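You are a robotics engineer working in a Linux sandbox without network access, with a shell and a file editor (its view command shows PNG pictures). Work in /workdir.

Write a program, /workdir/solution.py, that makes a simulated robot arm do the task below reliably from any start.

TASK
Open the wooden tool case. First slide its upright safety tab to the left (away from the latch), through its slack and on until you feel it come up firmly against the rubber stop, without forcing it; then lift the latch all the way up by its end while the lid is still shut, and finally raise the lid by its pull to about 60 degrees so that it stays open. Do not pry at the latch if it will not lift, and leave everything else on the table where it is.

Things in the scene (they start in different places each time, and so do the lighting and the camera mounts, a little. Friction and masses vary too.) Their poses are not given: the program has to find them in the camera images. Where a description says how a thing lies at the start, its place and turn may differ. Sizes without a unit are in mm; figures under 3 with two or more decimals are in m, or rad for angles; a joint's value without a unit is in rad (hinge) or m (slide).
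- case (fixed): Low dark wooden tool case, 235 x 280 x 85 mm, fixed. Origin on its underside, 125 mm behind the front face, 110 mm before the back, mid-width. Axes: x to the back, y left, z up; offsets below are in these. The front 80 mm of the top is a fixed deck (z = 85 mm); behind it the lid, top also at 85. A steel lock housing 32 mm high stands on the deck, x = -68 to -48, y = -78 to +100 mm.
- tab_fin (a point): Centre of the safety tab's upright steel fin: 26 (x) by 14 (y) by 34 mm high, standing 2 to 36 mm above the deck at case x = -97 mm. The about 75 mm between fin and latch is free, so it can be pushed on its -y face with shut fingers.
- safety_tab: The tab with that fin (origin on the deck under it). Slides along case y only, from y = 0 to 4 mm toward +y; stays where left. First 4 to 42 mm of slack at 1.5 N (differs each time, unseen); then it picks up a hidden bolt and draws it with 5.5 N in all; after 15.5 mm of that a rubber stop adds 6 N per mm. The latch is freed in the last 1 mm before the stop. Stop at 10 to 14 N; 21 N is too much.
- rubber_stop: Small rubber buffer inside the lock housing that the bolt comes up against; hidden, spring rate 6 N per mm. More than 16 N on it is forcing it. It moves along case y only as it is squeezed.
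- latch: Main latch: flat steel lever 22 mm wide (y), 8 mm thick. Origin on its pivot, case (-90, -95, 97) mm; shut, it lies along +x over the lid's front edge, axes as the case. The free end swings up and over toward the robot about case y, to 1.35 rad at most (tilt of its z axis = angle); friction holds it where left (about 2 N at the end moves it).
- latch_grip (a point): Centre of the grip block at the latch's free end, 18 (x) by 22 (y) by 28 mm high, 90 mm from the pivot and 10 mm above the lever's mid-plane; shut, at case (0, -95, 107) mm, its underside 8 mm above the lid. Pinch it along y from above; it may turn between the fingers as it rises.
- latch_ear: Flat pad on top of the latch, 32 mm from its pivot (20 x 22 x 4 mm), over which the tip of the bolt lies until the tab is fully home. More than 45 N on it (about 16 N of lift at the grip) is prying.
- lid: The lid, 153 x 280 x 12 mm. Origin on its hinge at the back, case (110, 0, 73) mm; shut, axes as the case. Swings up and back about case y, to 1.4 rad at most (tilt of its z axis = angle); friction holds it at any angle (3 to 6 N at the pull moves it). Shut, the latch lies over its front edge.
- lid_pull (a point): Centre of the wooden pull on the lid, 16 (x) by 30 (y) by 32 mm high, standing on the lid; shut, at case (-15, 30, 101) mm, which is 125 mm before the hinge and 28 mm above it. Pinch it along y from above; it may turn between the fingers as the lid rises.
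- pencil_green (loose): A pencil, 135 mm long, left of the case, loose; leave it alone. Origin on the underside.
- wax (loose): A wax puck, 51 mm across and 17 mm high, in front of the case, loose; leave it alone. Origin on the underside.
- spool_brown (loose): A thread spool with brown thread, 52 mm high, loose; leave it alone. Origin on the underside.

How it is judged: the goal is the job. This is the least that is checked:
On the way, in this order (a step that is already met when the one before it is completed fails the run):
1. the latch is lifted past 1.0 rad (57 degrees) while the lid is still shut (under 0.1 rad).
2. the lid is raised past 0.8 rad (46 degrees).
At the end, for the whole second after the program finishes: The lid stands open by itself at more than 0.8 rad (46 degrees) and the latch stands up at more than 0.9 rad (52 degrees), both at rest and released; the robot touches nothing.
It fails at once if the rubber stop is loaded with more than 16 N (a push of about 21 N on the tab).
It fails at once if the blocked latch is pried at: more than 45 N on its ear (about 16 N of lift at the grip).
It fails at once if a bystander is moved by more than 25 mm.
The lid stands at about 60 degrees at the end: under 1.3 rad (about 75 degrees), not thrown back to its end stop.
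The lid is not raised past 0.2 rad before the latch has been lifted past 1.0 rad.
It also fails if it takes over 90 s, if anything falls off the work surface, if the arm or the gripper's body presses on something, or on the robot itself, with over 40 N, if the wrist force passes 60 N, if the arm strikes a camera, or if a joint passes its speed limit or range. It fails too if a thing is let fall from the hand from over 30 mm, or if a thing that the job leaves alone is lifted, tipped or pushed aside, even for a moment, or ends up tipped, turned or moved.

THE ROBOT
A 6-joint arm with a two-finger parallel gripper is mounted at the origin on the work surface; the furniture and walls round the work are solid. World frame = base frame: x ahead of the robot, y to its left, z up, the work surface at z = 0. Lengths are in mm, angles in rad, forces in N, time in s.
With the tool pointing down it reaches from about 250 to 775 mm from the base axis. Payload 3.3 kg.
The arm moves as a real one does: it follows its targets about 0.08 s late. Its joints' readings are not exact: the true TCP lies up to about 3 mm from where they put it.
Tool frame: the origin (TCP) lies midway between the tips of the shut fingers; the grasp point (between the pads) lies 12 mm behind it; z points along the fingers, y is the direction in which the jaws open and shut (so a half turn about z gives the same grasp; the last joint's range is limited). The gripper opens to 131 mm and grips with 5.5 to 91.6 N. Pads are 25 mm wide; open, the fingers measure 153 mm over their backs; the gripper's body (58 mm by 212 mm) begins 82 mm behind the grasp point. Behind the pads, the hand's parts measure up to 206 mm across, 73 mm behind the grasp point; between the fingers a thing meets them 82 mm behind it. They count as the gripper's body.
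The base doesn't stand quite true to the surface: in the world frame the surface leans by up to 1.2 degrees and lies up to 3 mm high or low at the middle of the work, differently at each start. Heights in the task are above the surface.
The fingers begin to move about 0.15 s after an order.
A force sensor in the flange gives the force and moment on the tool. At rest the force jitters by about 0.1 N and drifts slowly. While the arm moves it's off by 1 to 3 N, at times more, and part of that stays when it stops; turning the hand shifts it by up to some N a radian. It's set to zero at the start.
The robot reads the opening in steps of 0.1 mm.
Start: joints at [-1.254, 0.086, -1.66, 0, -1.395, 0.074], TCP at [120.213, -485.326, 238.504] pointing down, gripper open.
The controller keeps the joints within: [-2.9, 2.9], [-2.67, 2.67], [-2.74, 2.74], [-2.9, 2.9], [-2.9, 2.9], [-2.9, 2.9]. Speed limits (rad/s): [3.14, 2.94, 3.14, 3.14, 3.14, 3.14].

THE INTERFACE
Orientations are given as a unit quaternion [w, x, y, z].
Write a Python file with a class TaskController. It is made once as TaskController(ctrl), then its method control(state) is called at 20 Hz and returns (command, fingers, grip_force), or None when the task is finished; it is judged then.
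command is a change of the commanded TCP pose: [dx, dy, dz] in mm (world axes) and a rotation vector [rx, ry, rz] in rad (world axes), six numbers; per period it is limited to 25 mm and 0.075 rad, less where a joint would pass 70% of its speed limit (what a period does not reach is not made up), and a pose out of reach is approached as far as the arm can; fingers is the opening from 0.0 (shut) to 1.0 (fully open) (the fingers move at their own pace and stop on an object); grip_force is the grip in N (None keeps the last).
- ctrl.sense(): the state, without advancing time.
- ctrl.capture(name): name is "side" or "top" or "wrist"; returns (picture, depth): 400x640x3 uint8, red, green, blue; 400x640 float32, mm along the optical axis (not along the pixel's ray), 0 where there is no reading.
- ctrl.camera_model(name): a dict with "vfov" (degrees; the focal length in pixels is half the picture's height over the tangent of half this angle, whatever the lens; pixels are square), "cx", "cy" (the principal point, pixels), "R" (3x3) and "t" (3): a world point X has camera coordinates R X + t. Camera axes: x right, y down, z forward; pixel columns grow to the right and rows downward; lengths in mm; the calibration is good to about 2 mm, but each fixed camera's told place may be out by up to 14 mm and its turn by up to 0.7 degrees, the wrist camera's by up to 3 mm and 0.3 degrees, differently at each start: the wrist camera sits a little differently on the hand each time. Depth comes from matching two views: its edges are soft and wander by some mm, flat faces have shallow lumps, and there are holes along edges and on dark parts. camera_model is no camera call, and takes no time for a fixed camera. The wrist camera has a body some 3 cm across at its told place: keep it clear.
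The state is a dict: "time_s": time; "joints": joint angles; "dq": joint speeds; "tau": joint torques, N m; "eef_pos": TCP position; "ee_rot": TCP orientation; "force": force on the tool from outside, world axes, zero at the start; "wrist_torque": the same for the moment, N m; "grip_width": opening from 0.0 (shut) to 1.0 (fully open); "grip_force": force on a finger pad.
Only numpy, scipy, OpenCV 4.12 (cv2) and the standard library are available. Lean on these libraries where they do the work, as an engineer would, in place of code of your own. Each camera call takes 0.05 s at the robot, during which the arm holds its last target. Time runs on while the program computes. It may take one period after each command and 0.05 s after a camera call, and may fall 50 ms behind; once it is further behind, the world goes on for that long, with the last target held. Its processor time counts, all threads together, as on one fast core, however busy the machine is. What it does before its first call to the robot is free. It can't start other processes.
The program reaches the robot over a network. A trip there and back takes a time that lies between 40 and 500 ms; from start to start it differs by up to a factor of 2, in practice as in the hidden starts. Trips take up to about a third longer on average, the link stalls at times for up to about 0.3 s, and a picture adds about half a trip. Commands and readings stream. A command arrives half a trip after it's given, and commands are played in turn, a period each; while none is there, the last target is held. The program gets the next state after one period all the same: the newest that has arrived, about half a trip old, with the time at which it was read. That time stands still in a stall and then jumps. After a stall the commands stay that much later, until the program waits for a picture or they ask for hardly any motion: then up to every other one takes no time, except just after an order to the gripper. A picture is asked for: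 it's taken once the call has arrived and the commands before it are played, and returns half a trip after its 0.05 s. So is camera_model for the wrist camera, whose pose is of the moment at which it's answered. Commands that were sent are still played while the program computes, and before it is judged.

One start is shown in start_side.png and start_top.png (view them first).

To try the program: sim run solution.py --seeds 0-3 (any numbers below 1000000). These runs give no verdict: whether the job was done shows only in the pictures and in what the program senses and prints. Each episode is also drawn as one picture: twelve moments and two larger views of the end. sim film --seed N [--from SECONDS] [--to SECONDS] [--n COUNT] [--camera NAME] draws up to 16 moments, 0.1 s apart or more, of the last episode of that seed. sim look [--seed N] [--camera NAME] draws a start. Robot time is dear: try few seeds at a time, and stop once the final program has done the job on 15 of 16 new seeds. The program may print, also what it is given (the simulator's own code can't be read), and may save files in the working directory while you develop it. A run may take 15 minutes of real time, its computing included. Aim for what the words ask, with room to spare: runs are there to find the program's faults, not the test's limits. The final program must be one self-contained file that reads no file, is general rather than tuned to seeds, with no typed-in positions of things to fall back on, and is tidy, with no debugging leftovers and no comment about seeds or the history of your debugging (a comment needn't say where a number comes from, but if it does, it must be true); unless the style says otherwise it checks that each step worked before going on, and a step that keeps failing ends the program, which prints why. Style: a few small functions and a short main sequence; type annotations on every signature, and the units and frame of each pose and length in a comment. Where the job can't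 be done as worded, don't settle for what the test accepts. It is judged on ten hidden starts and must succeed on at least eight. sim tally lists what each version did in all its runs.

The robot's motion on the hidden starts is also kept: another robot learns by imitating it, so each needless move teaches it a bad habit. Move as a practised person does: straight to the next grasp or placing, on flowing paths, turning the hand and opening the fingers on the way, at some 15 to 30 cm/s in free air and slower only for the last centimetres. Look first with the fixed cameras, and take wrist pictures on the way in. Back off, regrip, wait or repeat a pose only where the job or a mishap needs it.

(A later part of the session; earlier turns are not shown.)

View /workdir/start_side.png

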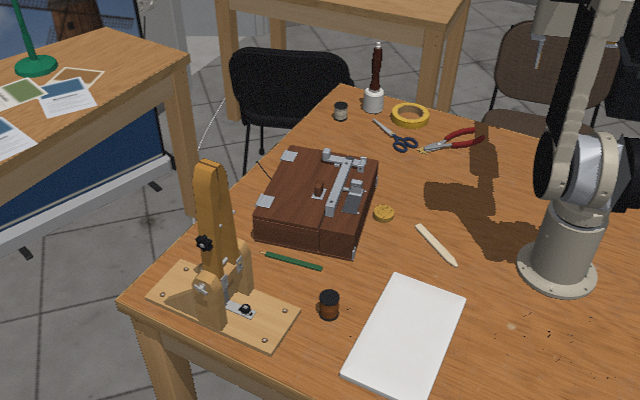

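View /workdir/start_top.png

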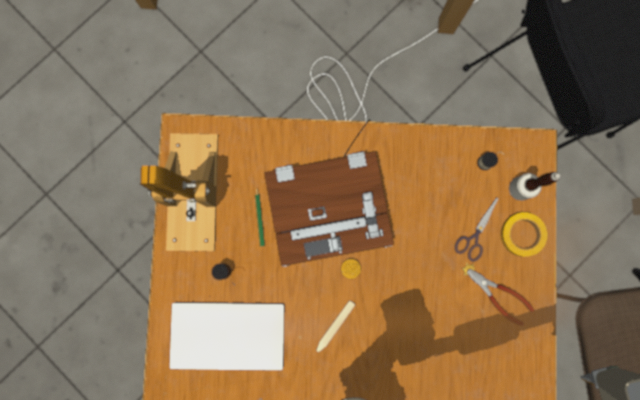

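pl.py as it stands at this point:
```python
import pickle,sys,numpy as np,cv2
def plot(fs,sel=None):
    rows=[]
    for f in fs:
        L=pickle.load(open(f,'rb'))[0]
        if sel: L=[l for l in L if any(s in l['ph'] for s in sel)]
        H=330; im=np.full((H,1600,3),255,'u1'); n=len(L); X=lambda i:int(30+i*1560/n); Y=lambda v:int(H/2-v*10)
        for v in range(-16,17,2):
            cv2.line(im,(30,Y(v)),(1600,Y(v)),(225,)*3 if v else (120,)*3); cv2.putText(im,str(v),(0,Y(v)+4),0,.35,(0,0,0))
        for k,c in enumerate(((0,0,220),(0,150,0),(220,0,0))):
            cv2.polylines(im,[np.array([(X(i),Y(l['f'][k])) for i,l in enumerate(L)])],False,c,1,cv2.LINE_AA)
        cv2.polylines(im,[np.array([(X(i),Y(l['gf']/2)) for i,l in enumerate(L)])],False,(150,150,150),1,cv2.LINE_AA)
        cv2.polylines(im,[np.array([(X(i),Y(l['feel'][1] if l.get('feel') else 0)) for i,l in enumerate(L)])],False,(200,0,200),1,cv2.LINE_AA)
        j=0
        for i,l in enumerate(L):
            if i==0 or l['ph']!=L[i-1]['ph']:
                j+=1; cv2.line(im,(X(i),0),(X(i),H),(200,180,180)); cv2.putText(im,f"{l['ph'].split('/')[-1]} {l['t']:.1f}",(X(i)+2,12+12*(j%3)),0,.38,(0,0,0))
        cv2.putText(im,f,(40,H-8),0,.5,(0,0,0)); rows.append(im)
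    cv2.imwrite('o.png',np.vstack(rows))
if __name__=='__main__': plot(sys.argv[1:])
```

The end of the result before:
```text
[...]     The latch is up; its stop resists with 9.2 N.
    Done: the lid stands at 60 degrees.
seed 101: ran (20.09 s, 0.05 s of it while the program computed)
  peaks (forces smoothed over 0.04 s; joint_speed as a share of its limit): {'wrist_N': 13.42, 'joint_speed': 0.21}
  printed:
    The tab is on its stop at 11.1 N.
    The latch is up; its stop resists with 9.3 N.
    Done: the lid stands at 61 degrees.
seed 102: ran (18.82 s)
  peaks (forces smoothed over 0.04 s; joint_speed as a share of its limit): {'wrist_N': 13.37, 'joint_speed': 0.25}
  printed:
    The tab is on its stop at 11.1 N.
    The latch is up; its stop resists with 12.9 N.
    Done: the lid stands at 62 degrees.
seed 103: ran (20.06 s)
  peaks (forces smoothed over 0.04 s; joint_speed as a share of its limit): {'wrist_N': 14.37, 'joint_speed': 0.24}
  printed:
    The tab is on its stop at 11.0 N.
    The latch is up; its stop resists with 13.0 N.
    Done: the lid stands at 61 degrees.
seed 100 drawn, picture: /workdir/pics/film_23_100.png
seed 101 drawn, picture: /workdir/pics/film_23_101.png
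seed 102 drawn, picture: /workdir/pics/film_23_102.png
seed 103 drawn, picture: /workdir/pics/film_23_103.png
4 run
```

```bash
cd /workdir; sim run solution.py --seeds 104-115 | grep -v drawn; sim tally; python3 - <<'E'
import cv2,glob,numpy as np
T=[]
for s in range(100,116):
    im=cv2.imread(glob.glob(f'pics/film_*_{s}.png')[0]); a=im[:225,:300]; b=im[450:675,900:1200]
    t=cv2.resize(np.hstack([a[20:190,50:250],b[20:190,50:250]]),None,fx=1.2,fy=1.2,interpolation=cv2.INTER_CUBIC); cv2.putText(t,str(s),(3,198),0,.5,(0,255,255)); T.append(t)
cv2.imwrite('o.png',np.vstack([np.hstack(T[i:i+4]) for i in range(0,16,4)]))
E
sim film --seed 110 --from 2.5 --to 19 --n 16 --camera side
```

View /workdir/o.png

```text
seed 104: ran (18.35 s)
  peaks (forces smoothed over 0.04 s; joint_speed as a share of its limit): {'wrist_N': 13.95, 'joint_speed': 0.25}
  printed:
    The tab is on its stop at 11.2 N.
    The latch is up; its stop resists with 10.0 N.
    Done: the lid stands at 60 degrees.
seed 105: ran (20.84 s)
  peaks (forces smoothed over 0.04 s; joint_speed as a share of its limit): {'wrist_N': 14.16, 'joint_speed': 0.24}
  printed:
    The tab is on its stop at 11.3 N.
    The latch is up; its stop resists with 11.4 N.
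    Done: the lid stands at 61 degrees.
seed 106: ran (19.52 s)
  peaks (forces smoothed over 0.04 s; joint_speed as a share of its limit): {'wrist_N': 12.68, 'joint_speed': 0.21}
  printed:
    The tab is on its stop at 11.0 N.
    The latch is up; its stop resists with 11.3 N.
    Done: the lid stands at 61 degrees.
seed 107: ran (18.5 s, 0.05 s of it while the program computed)
  peaks (forces smoothed over 0.04 s; joint_speed as a share of its limit): {'wrist_N': 13.84, 'joint_speed': 0.22}
  printed:
    The tab is on its stop at 11.1 N.
    The latch is up; its stop resists with 10.1 N.
    Done: the lid stands at 61 degrees.
seed 108: ran (18.99 s)
  peaks (forces smoothed over 0.04 s; joint_speed as a share of its limit): {'wrist_N': 11.72, 'joint_speed': 0.23}
  printed:
    The tab is on its stop at 11.1 N.
    The latch is up; its stop resists with 10.9 N.
    Done: the lid stands at 61 degrees.
seed 109: ran (21.64 s)
  peaks (forces smoothed over 0.04 s; joint_speed as a share of its limit): {'wrist_N': 23.14, 'joint_speed': 0.21}
  printed:
    The tab is on its stop at 11.1 N.
    The latch is up; its stop resists with 11.9 N.
    Done: the lid stands at 59 degrees.
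seed 110: ran (17.63 s)
  peaks (forces smoothed over 0.04 s; joint_speed as a share of its limit): {'wrist_N': 14.16, 'joint_speed': 0.24}
  printed:
    The tab is on its stop at 11.0 N.
    The latch is up; its stop resists with 10.4 N.
    Done: the lid stands at 61 degrees.
seed 111: ran (19.43 s)
  peaks (forces smoothed over 0.04 s; joint_speed as a share of its limit): {'wrist_N': 11.78, 'joint_speed': 0.21}
  printed:
    The tab is on its stop at 11.0 N.
    The latch is up; its stop resists with 11.0 N.
    Done: the lid stands at 60 degrees.
seed 112: ran (18.62 s)
  peaks (forces smoothed over 0.04 s; joint_speed as a share of its limit): {'wrist_N': 14.67, 'joint_speed': 0.25}
  printed:
    The tab is on its stop at 11.0 N.
    The latch is up; its stop resists with 11.7 N.
    Done: the lid stands at 60 degrees.
seed 113: ran (17.76 s)
  peaks (forces smoothed over 0.04 s; joint_speed as a share of its limit): {'wrist_N': 14.36, 'joint_speed': 0.22}
  printed:
    The tab is on its stop at 11.1 N.
    The latch is up; its stop resists with 9.5 N.
    Done: the lid stands at 62 degrees.
seed 114: ran (18.53 s)
  peaks (forces smoothed over 0.04 s; joint_speed as a share of its limit): {'wrist_N': 13.65, 'joint_speed': 0.2}
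  printed:
    The tab is on its stop at 11.0 N.
    The latch is up; its stop resists with 11.8 N.
    Done: the lid stands at 60 degrees.
seed 115: ran (17.77 s)
  peaks (forces smoothed over 0.04 s; joint_speed as a share of its limit): {'wrist_N': 13.71, 'joint_speed': 0.24}
  printed:
    The tab is on its stop at 11.0 N.
    The latch is up; its stop resists with 10.8 N.
    Done: the lid stands at 61 degrees.
12 run
version 1, grab.py: 4 runs, on seeds 0-3; peak wrist force 0 N, highest fall 0 mm, largest shift of a thing to be left alone 0 mm
version 2, look.py: 4 runs, on seeds 0-3; peak wrist force 1 N, highest fall 0 mm, largest shift of a thing to be left alone 0 mm
version 3, dev.py: 3 runs, on seeds 0-2; peak wrist force 29 N, highest fall 0 mm, largest shift of a thing to be left alone 0 mm
version 4, dev.py: 4 runs, on seeds 0-3; peak wrist force 22 N, highest fall 0 mm, largest shift of a thing to be left alone 0 mm
version 5, dev_slow.py: 2 runs, on seeds 4-5; peak wrist force 14 N, highest fall 0 mm, largest shift of a thing to be left alone 0 mm
version 6, dev_block.py: 2 runs, on seeds 6-7; peak wrist force 15 N, highest fall 0 mm, largest shift of a thing to be left alone 0 mm
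version 7, solution.py as it stands: 16 runs, on seeds 100-115; peak wrist force 23 N, highest fall 0 mm, largest shift of a thing to be left alone 0 mm
picture: /workdir/pics/part_1_110.png
```

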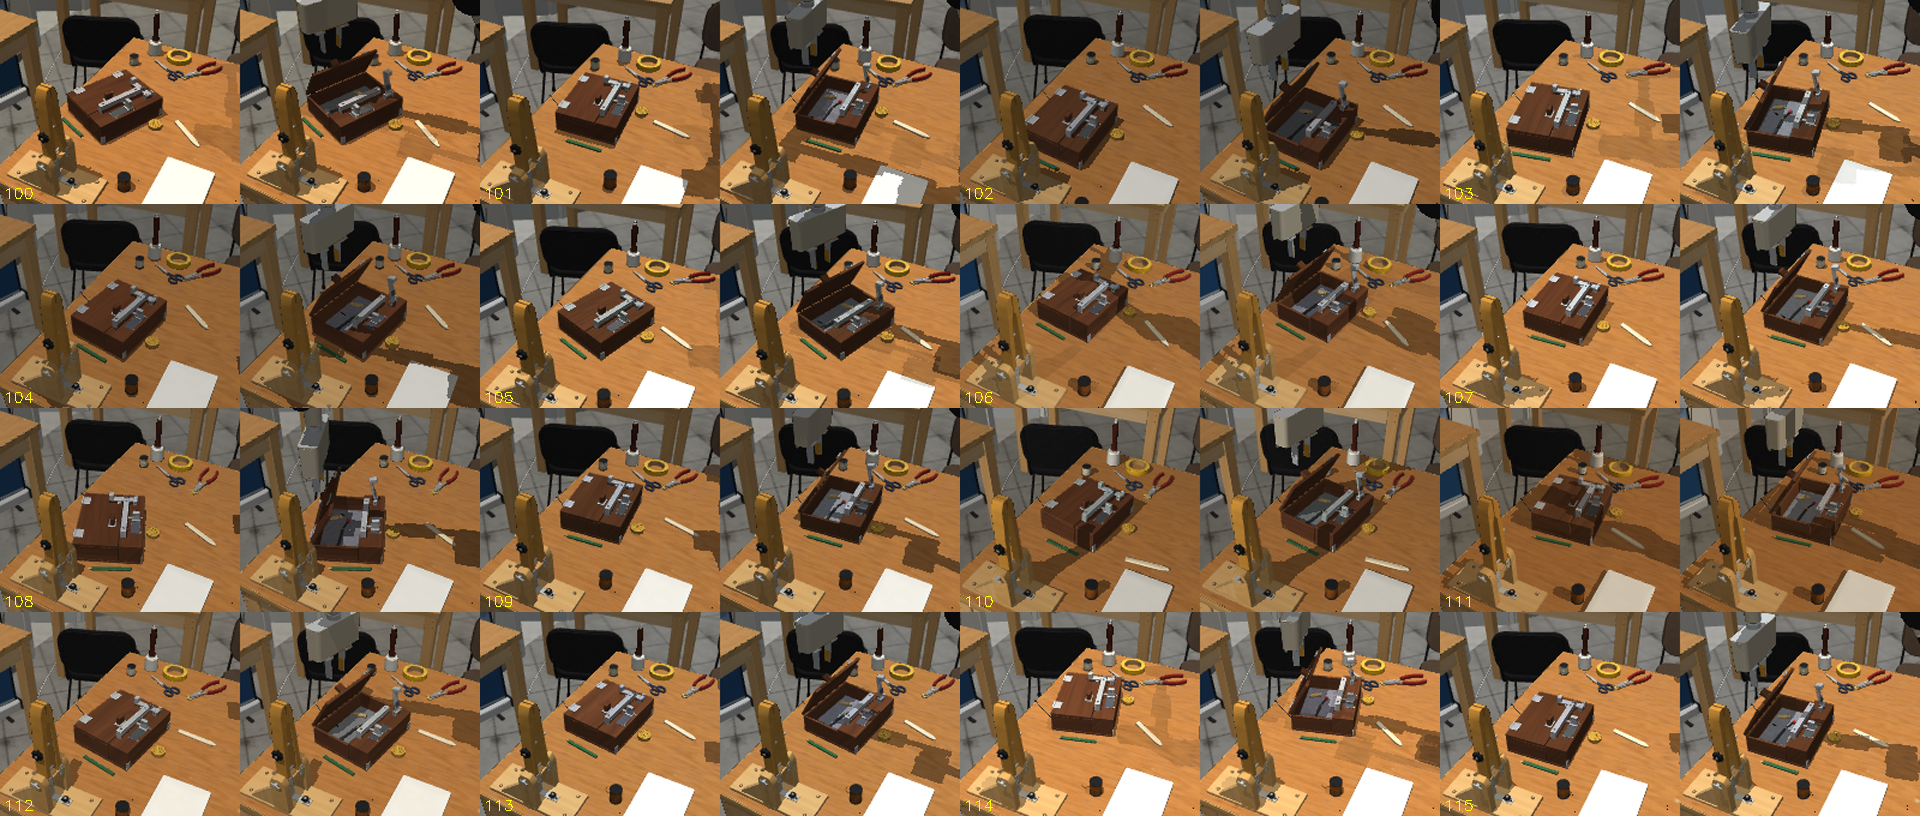

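```bash
cd /workdir; rm data/r_*; cat solution.py tail.py > dev.py; sim run dev.py --seeds 109; python3 pl.py data/r_*; python3 - <<'E'
import pickle,glob,numpy as np
L=pickle.load(open(glob.glob('data/r_*')[0],'rb'))[0]
for l in L:
    if np.linalg.norm(l['f'])>13.5 or (l['ph'].endswith('pinch') and l['gf']>0): print(round(l['t'],2),l['ph'],l['cmd'].round(1),l['pos'].round(1),l['f'].round(1),round(l['w'],1),round(l['gf'],1))
E
```

View /workdir/o.png

```text
seed 109: ran (22.07 s)
  peaks (forces smoothed over 0.04 s; joint_speed as a share of its limit): {'wrist_N': 23.14, 'joint_speed': 0.21}
  printed:
    The tab is on its stop at 11.1 N.
    The latch is up; its stop resists with 11.9 N.
    Done: the lid stands at 59 degrees.
    /workdir/data/r_581_-25.pk yaw 4 push pad 11.1 wrist 11.4 travel 26 latch: start R 4.2 mid R 4.2 end R 11.9 ang 1.46
seed 109 drawn, picture: /workdir/pics/film_36_109.png
1 run
10.09 lift_latch/pinch [  0.  -94.9  98. ] [  0.4 -94.8  99.7] [ 0.3 14.1  5.6] 30.2 6.3
10.14 lift_latch/pinch [ -0.  -94.7  98. ] [  0.5 -93.5  99.4] [-5.4 12.3  9.1] 27.7 5.6
10.2 lift_latch/pinch [ -0.1 -94.6  98. ] [  0.5 -93.1  99.4] [-5.9 10.8  8.2] 27.1 5.5
10.24 lift_latch/pinch [ -0.1 -94.5  98. ] [  0.5 -93.1  99.4] [-5.9 11.4  7.9] 26.9 5.5
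10.32 lift_latch/pinch [ -0.2 -94.4  98. ] [  0.5 -93.1  99.4] [-5.7 11.   8.2] 27.1 5.5
10.38 lift_latch/pinch [ -0.2 -94.3  98. ] [  0.5 -93.1  99.4] [-5.7 11.   7.7] 27.1 5.5
10.39 lift_latch/pinch [ -0.2 -94.2  98. ] [  0.5 -93.1  99.4] [-5.6 10.9  7.8] 27.1 5.5
10.39 lift_latch/pinch [ -0.2 -94.2  98. ] [  0.5 -93.1  99.4] [-5.6 10.9  7.8] 27.1 5.5
10.52 lift_latch/pinch [ -0.3 -94.1  98. ] [  0.5 -93.1  99.4] [-5.7 10.9  7.7] 27.1 5.5
10.57 lift_latch/pinch [ -0.3 -94.   98. ] [  0.5 -93.1  99.4] [-5.4 11.1  7.8] 27.1 5.5
10.62 lift_latch/pinch [ -0.4 -93.8  97.9] [  0.5 -93.1  99.3] [-4.7 11.3  9.4] 27.1 5.5
10.68 lift_latch/pinch [ -0.4 -93.7  97.9] [  0.5 -93.1  99.3] [-4.  11.1 10.1] 27.1 5.5
10.72 lift_latch/pinch [ -0.4 -93.6  97.9] [  0.5 -93.1  99.3] [-4.2 11.1 10.1] 27.1 5.5
10.76 lift_latch/pinch [ -0.4 -93.5  97.9] [  0.5 -93.1  99.3] [-4.2 11.2 10. ] 27.1 5.5
10.79 lift_latch/pinch [ -0.5 -93.4  97.9] [  0.5 -93.1  99.3] [-4.3 11.1 10. ] 27.1 5.5
10.79 lift_latch/pinch [ -0.5 -93.4  97.9] [  0.5 -93.1  99.3] [-4.3 11.1 10. ] 27.1 5.5
10.79 lift_latch/pinch [ -0.5 -93.4  97.9] [  0.5 -93.1  99.3] [-4.3 11.1 10. ] 27.1 5.5
10.79 lift_latch/pinch [ -0.5 -93.4  97.9] [  0.5 -93.1  99.3] [-4.3 11.1 10. ] 27.1 5.5
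11.03 lift_latch/pinch [ -0.5 -93.3  97.9] [  0.5 -93.1  99.3] [-0.8 11.2  9.8] 26.9 5.5
11.07 lift_latch/pinch [ -0.4 -93.2  97.9] [  0.5 -93.1  99.3] [-0.8 11.   9.9] 26.9 5.5
11.12 lift_latch/pinch [ -0.4 -93.1  97.9] [  0.5 -93.1  99.3] [-1.1 11.   9.8] 26.9 5.5
11.15 lift_latch/pinch [ -0.4 -93.   97.9] [  0.5 -93.1  99.3] [-1.2 10.9 10. ] 26.9 5.5
11.22 lift_latch/pinch [ -0.4 -92.8  97.9] [  0.5 -93.   99.2] [ 1.2 11.3  9.1] 26.9 5.5
11.28 lift_latch/pinch [ -0.4 -92.7  97.9] [  0.5 -93.1  99.2] [ 0.4 11.1  9.6] 26.9 5.5
11.32 lift_latch/pinch [ -0.4 -92.6  97.9] [  0.5 -93.1  99.2] [ 0.4 10.9  9.7] 26.9 5.5
11.38 lift_latch/pinch [ -0.4 -92.5  97.9] [  0.5 -93.1  99.2] [ 0.3 10.9  9.9] 26.9 5.5
11.43 lift_latch/pinch [ -0.3 -92.4  98. ] [  0.5 -93.1  99.2] [ 0.2 10.8 10. ] 26.9 5.5
11.45 lift_latch/pinch [ -0.3 -92.3  98. ] [  0.5 -93.1  99.2] [ 0.3 11.1  9.8] 26.9 5.5
11.52 lift_latch/pinch [ -0.3 -92.2  98. ] [  0.4 -93.1  99.2] [-0.  10.9 10. ] 26.9 5.5
11.57 lift_latch/pinch [ -0.3 -92.1  98. ] [  0.4 -93.1  99.2] [ 0.6 11.1 11. ] 26.9 5.5
11.61 lift_latch/pinch [ -0.3 -92.   98. ] [  0.4 -93.   99.2] [ 1.1 10.7  9.3] 26.8 5.5
11.68 lift_latch/pinch [ -0.2 -91.9  98. ] [  0.4 -92.8  99.1] [ 0.6 10.7  9.5] 26.4 5.5
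11.72 lift_latch/pinch [ -0.2 -91.8  98. ] [  0.4 -92.7  99.1] [ 0.7 10.8 10.7] 26.2 5.5
11.78 lift_latch [ -0.3 -91.6  98.8] [  0.4 -92.6  99.1] [-0.1 10.7 10.2] 25.9 5.5
11.82 lift_latch [ -0.4 -91.5  99.7] [  0.4 -92.5  99. ] [ 0.7 10.9 10.9] 25.7 5.5
11.88 lift_latch [ -0.6 -91.4 100.6] [  0.4 -92.4  99. ] [-0.  10.8 10.8] 25.5 5.5
11.93 lift_latch [ -0.7 -91.3 101.5] [  0.4 -92.3  99. ] [-0.7 10.9 11.3] 25.4 5.5
11.97 lift_latch [ -0.9 -91.2 102.4] [  0.4 -92.2  99. ] [-1.  10.8  9.9] 25.2 5.5
12.03 lift_latch [ -1.  -91.1 103.3] [  0.4 -92.1  99. ] [ 0.8 10.9  9.7] 24.9 5.5
12.07 lift_latch [ -1.2 -91.  104.2] [  0.4 -92.   99. ] [-0.3 10.6  9.9] 24.8 5.5
12.12 lift_latch [ -1.4 -90.9 105. ] [  0.4 -91.9  98.9] [-1.4 10.6 10.3] 24.5 5.5
16.72 raise_lid/pinch [-15.   30.1  96. ] [-14.8  30.1  96.5] [-1.3 12.9  2.3] 37.9 5.7
16.77 raise_lid/pinch [-15.   30.2  96. ] [-14.8  30.8  96.5] [-1.1 10.6  3.1] 36.4 5.5
16.82 raise_lid/pinch [-15.1  30.3  96. ] [-14.8  31.3  96.5] [-1.3 11.2  3.4] 35.5 5.5
16.88 raise_lid/pinch [-15.1  30.5  96. ] [-14.8  31.5  96.5] [-2.  10.8  3.8] 35.0 5.5
16.93 raise_lid/pinch [-15.1  30.6  96. ] [-14.8  31.6  96.5] [-2.1 11.   3.7] 34.9 5.5
16.98 raise_lid/pinch [-15.1  30.7  96. ] [-14.8  31.7  96.5] [-2.2 10.7  3.5] 34.7 5.5
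17.02 raise_lid/pinch [-15.2  30.8  96. ] [-14.8  31.7  96.5] [-1.7 10.7  3.9] 34.6 5.5
17.07 raise_lid/pinch [-15.2  30.9  96.1] [-14.8  31.8  96.5] [-2.  10.9  4.1] 34.5 5.5
17.13 raise_lid/pinch [-15.2  31.   96.1] [-14.8  32.   96.5] [-2.  10.8  4.6] 34.1 5.5
17.48 raise_lid [-12.1  31.7 106.6] [-14.8  34.1  96.4] [-3.1 11.7 11.1] 29.8 16.0
17.52 raise_lid [-10.8  31.8 110. ] [-14.8  34.1  96.4] [-2.9 11.9 11.1] 29.8 16.0
17.57 raise_lid [ -9.3  31.9 113.8] [-14.8  34.1  96.4] [-3.1 11.5 11. ] 29.8 16.0
17.61 raise_lid [ -7.4  32.1 118. ] [-14.8  34.1  96.4] [-2.9 11.9 11.1] 29.8 16.0
17.72 raise_lid [ -2.2  32.3 127.5] [-14.7  34.1  97.3] [ 4.8 10.  -9.4] 29.8 16.0
17.77 raise_lid [  1.1  32.3 132.6] [-14.2  34.1  99.4] [ 4.1  9.  -9.4] 29.8 16.0
```

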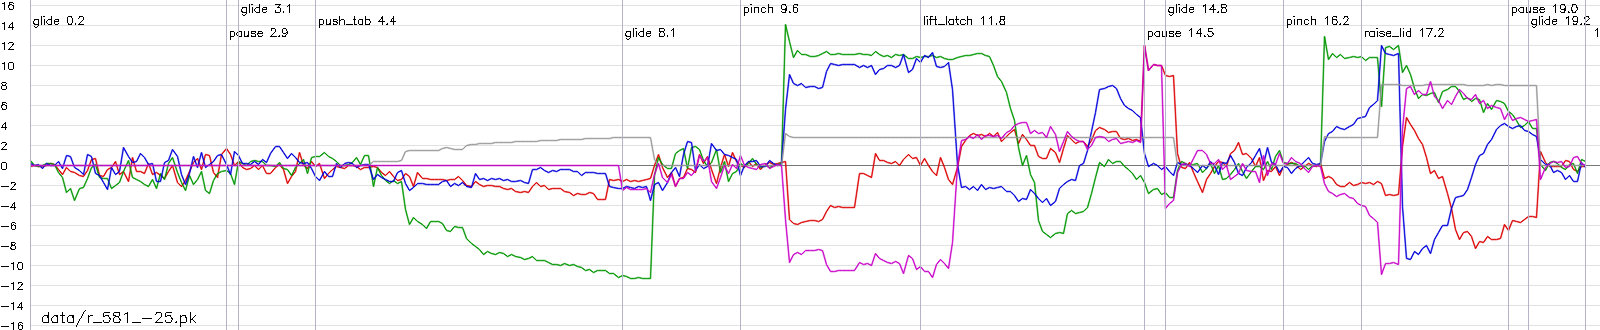

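```bash
cd /workdir; rm -rf data __pycache__ dev*.py grab.py look.py pl.py slow.py tail.py tb.py v*.py o.png o2.png; ls; sim tally | tail -2; wc -l solution.py
```

```text
pics
solution.py
start_side.png
start_top.png
version 7, solution.py as it stands: 16 runs, on seeds 100-115; peak wrist force 23 N, highest fall 0 mm, largest shift of a thing to be left alone 0 mm
version 8, dev.py: 1 runs, on seeds 109; peak wrist force 23 N, highest fall 0 mm, largest shift of a thing to be left alone 0 mm
427 solution.py
```

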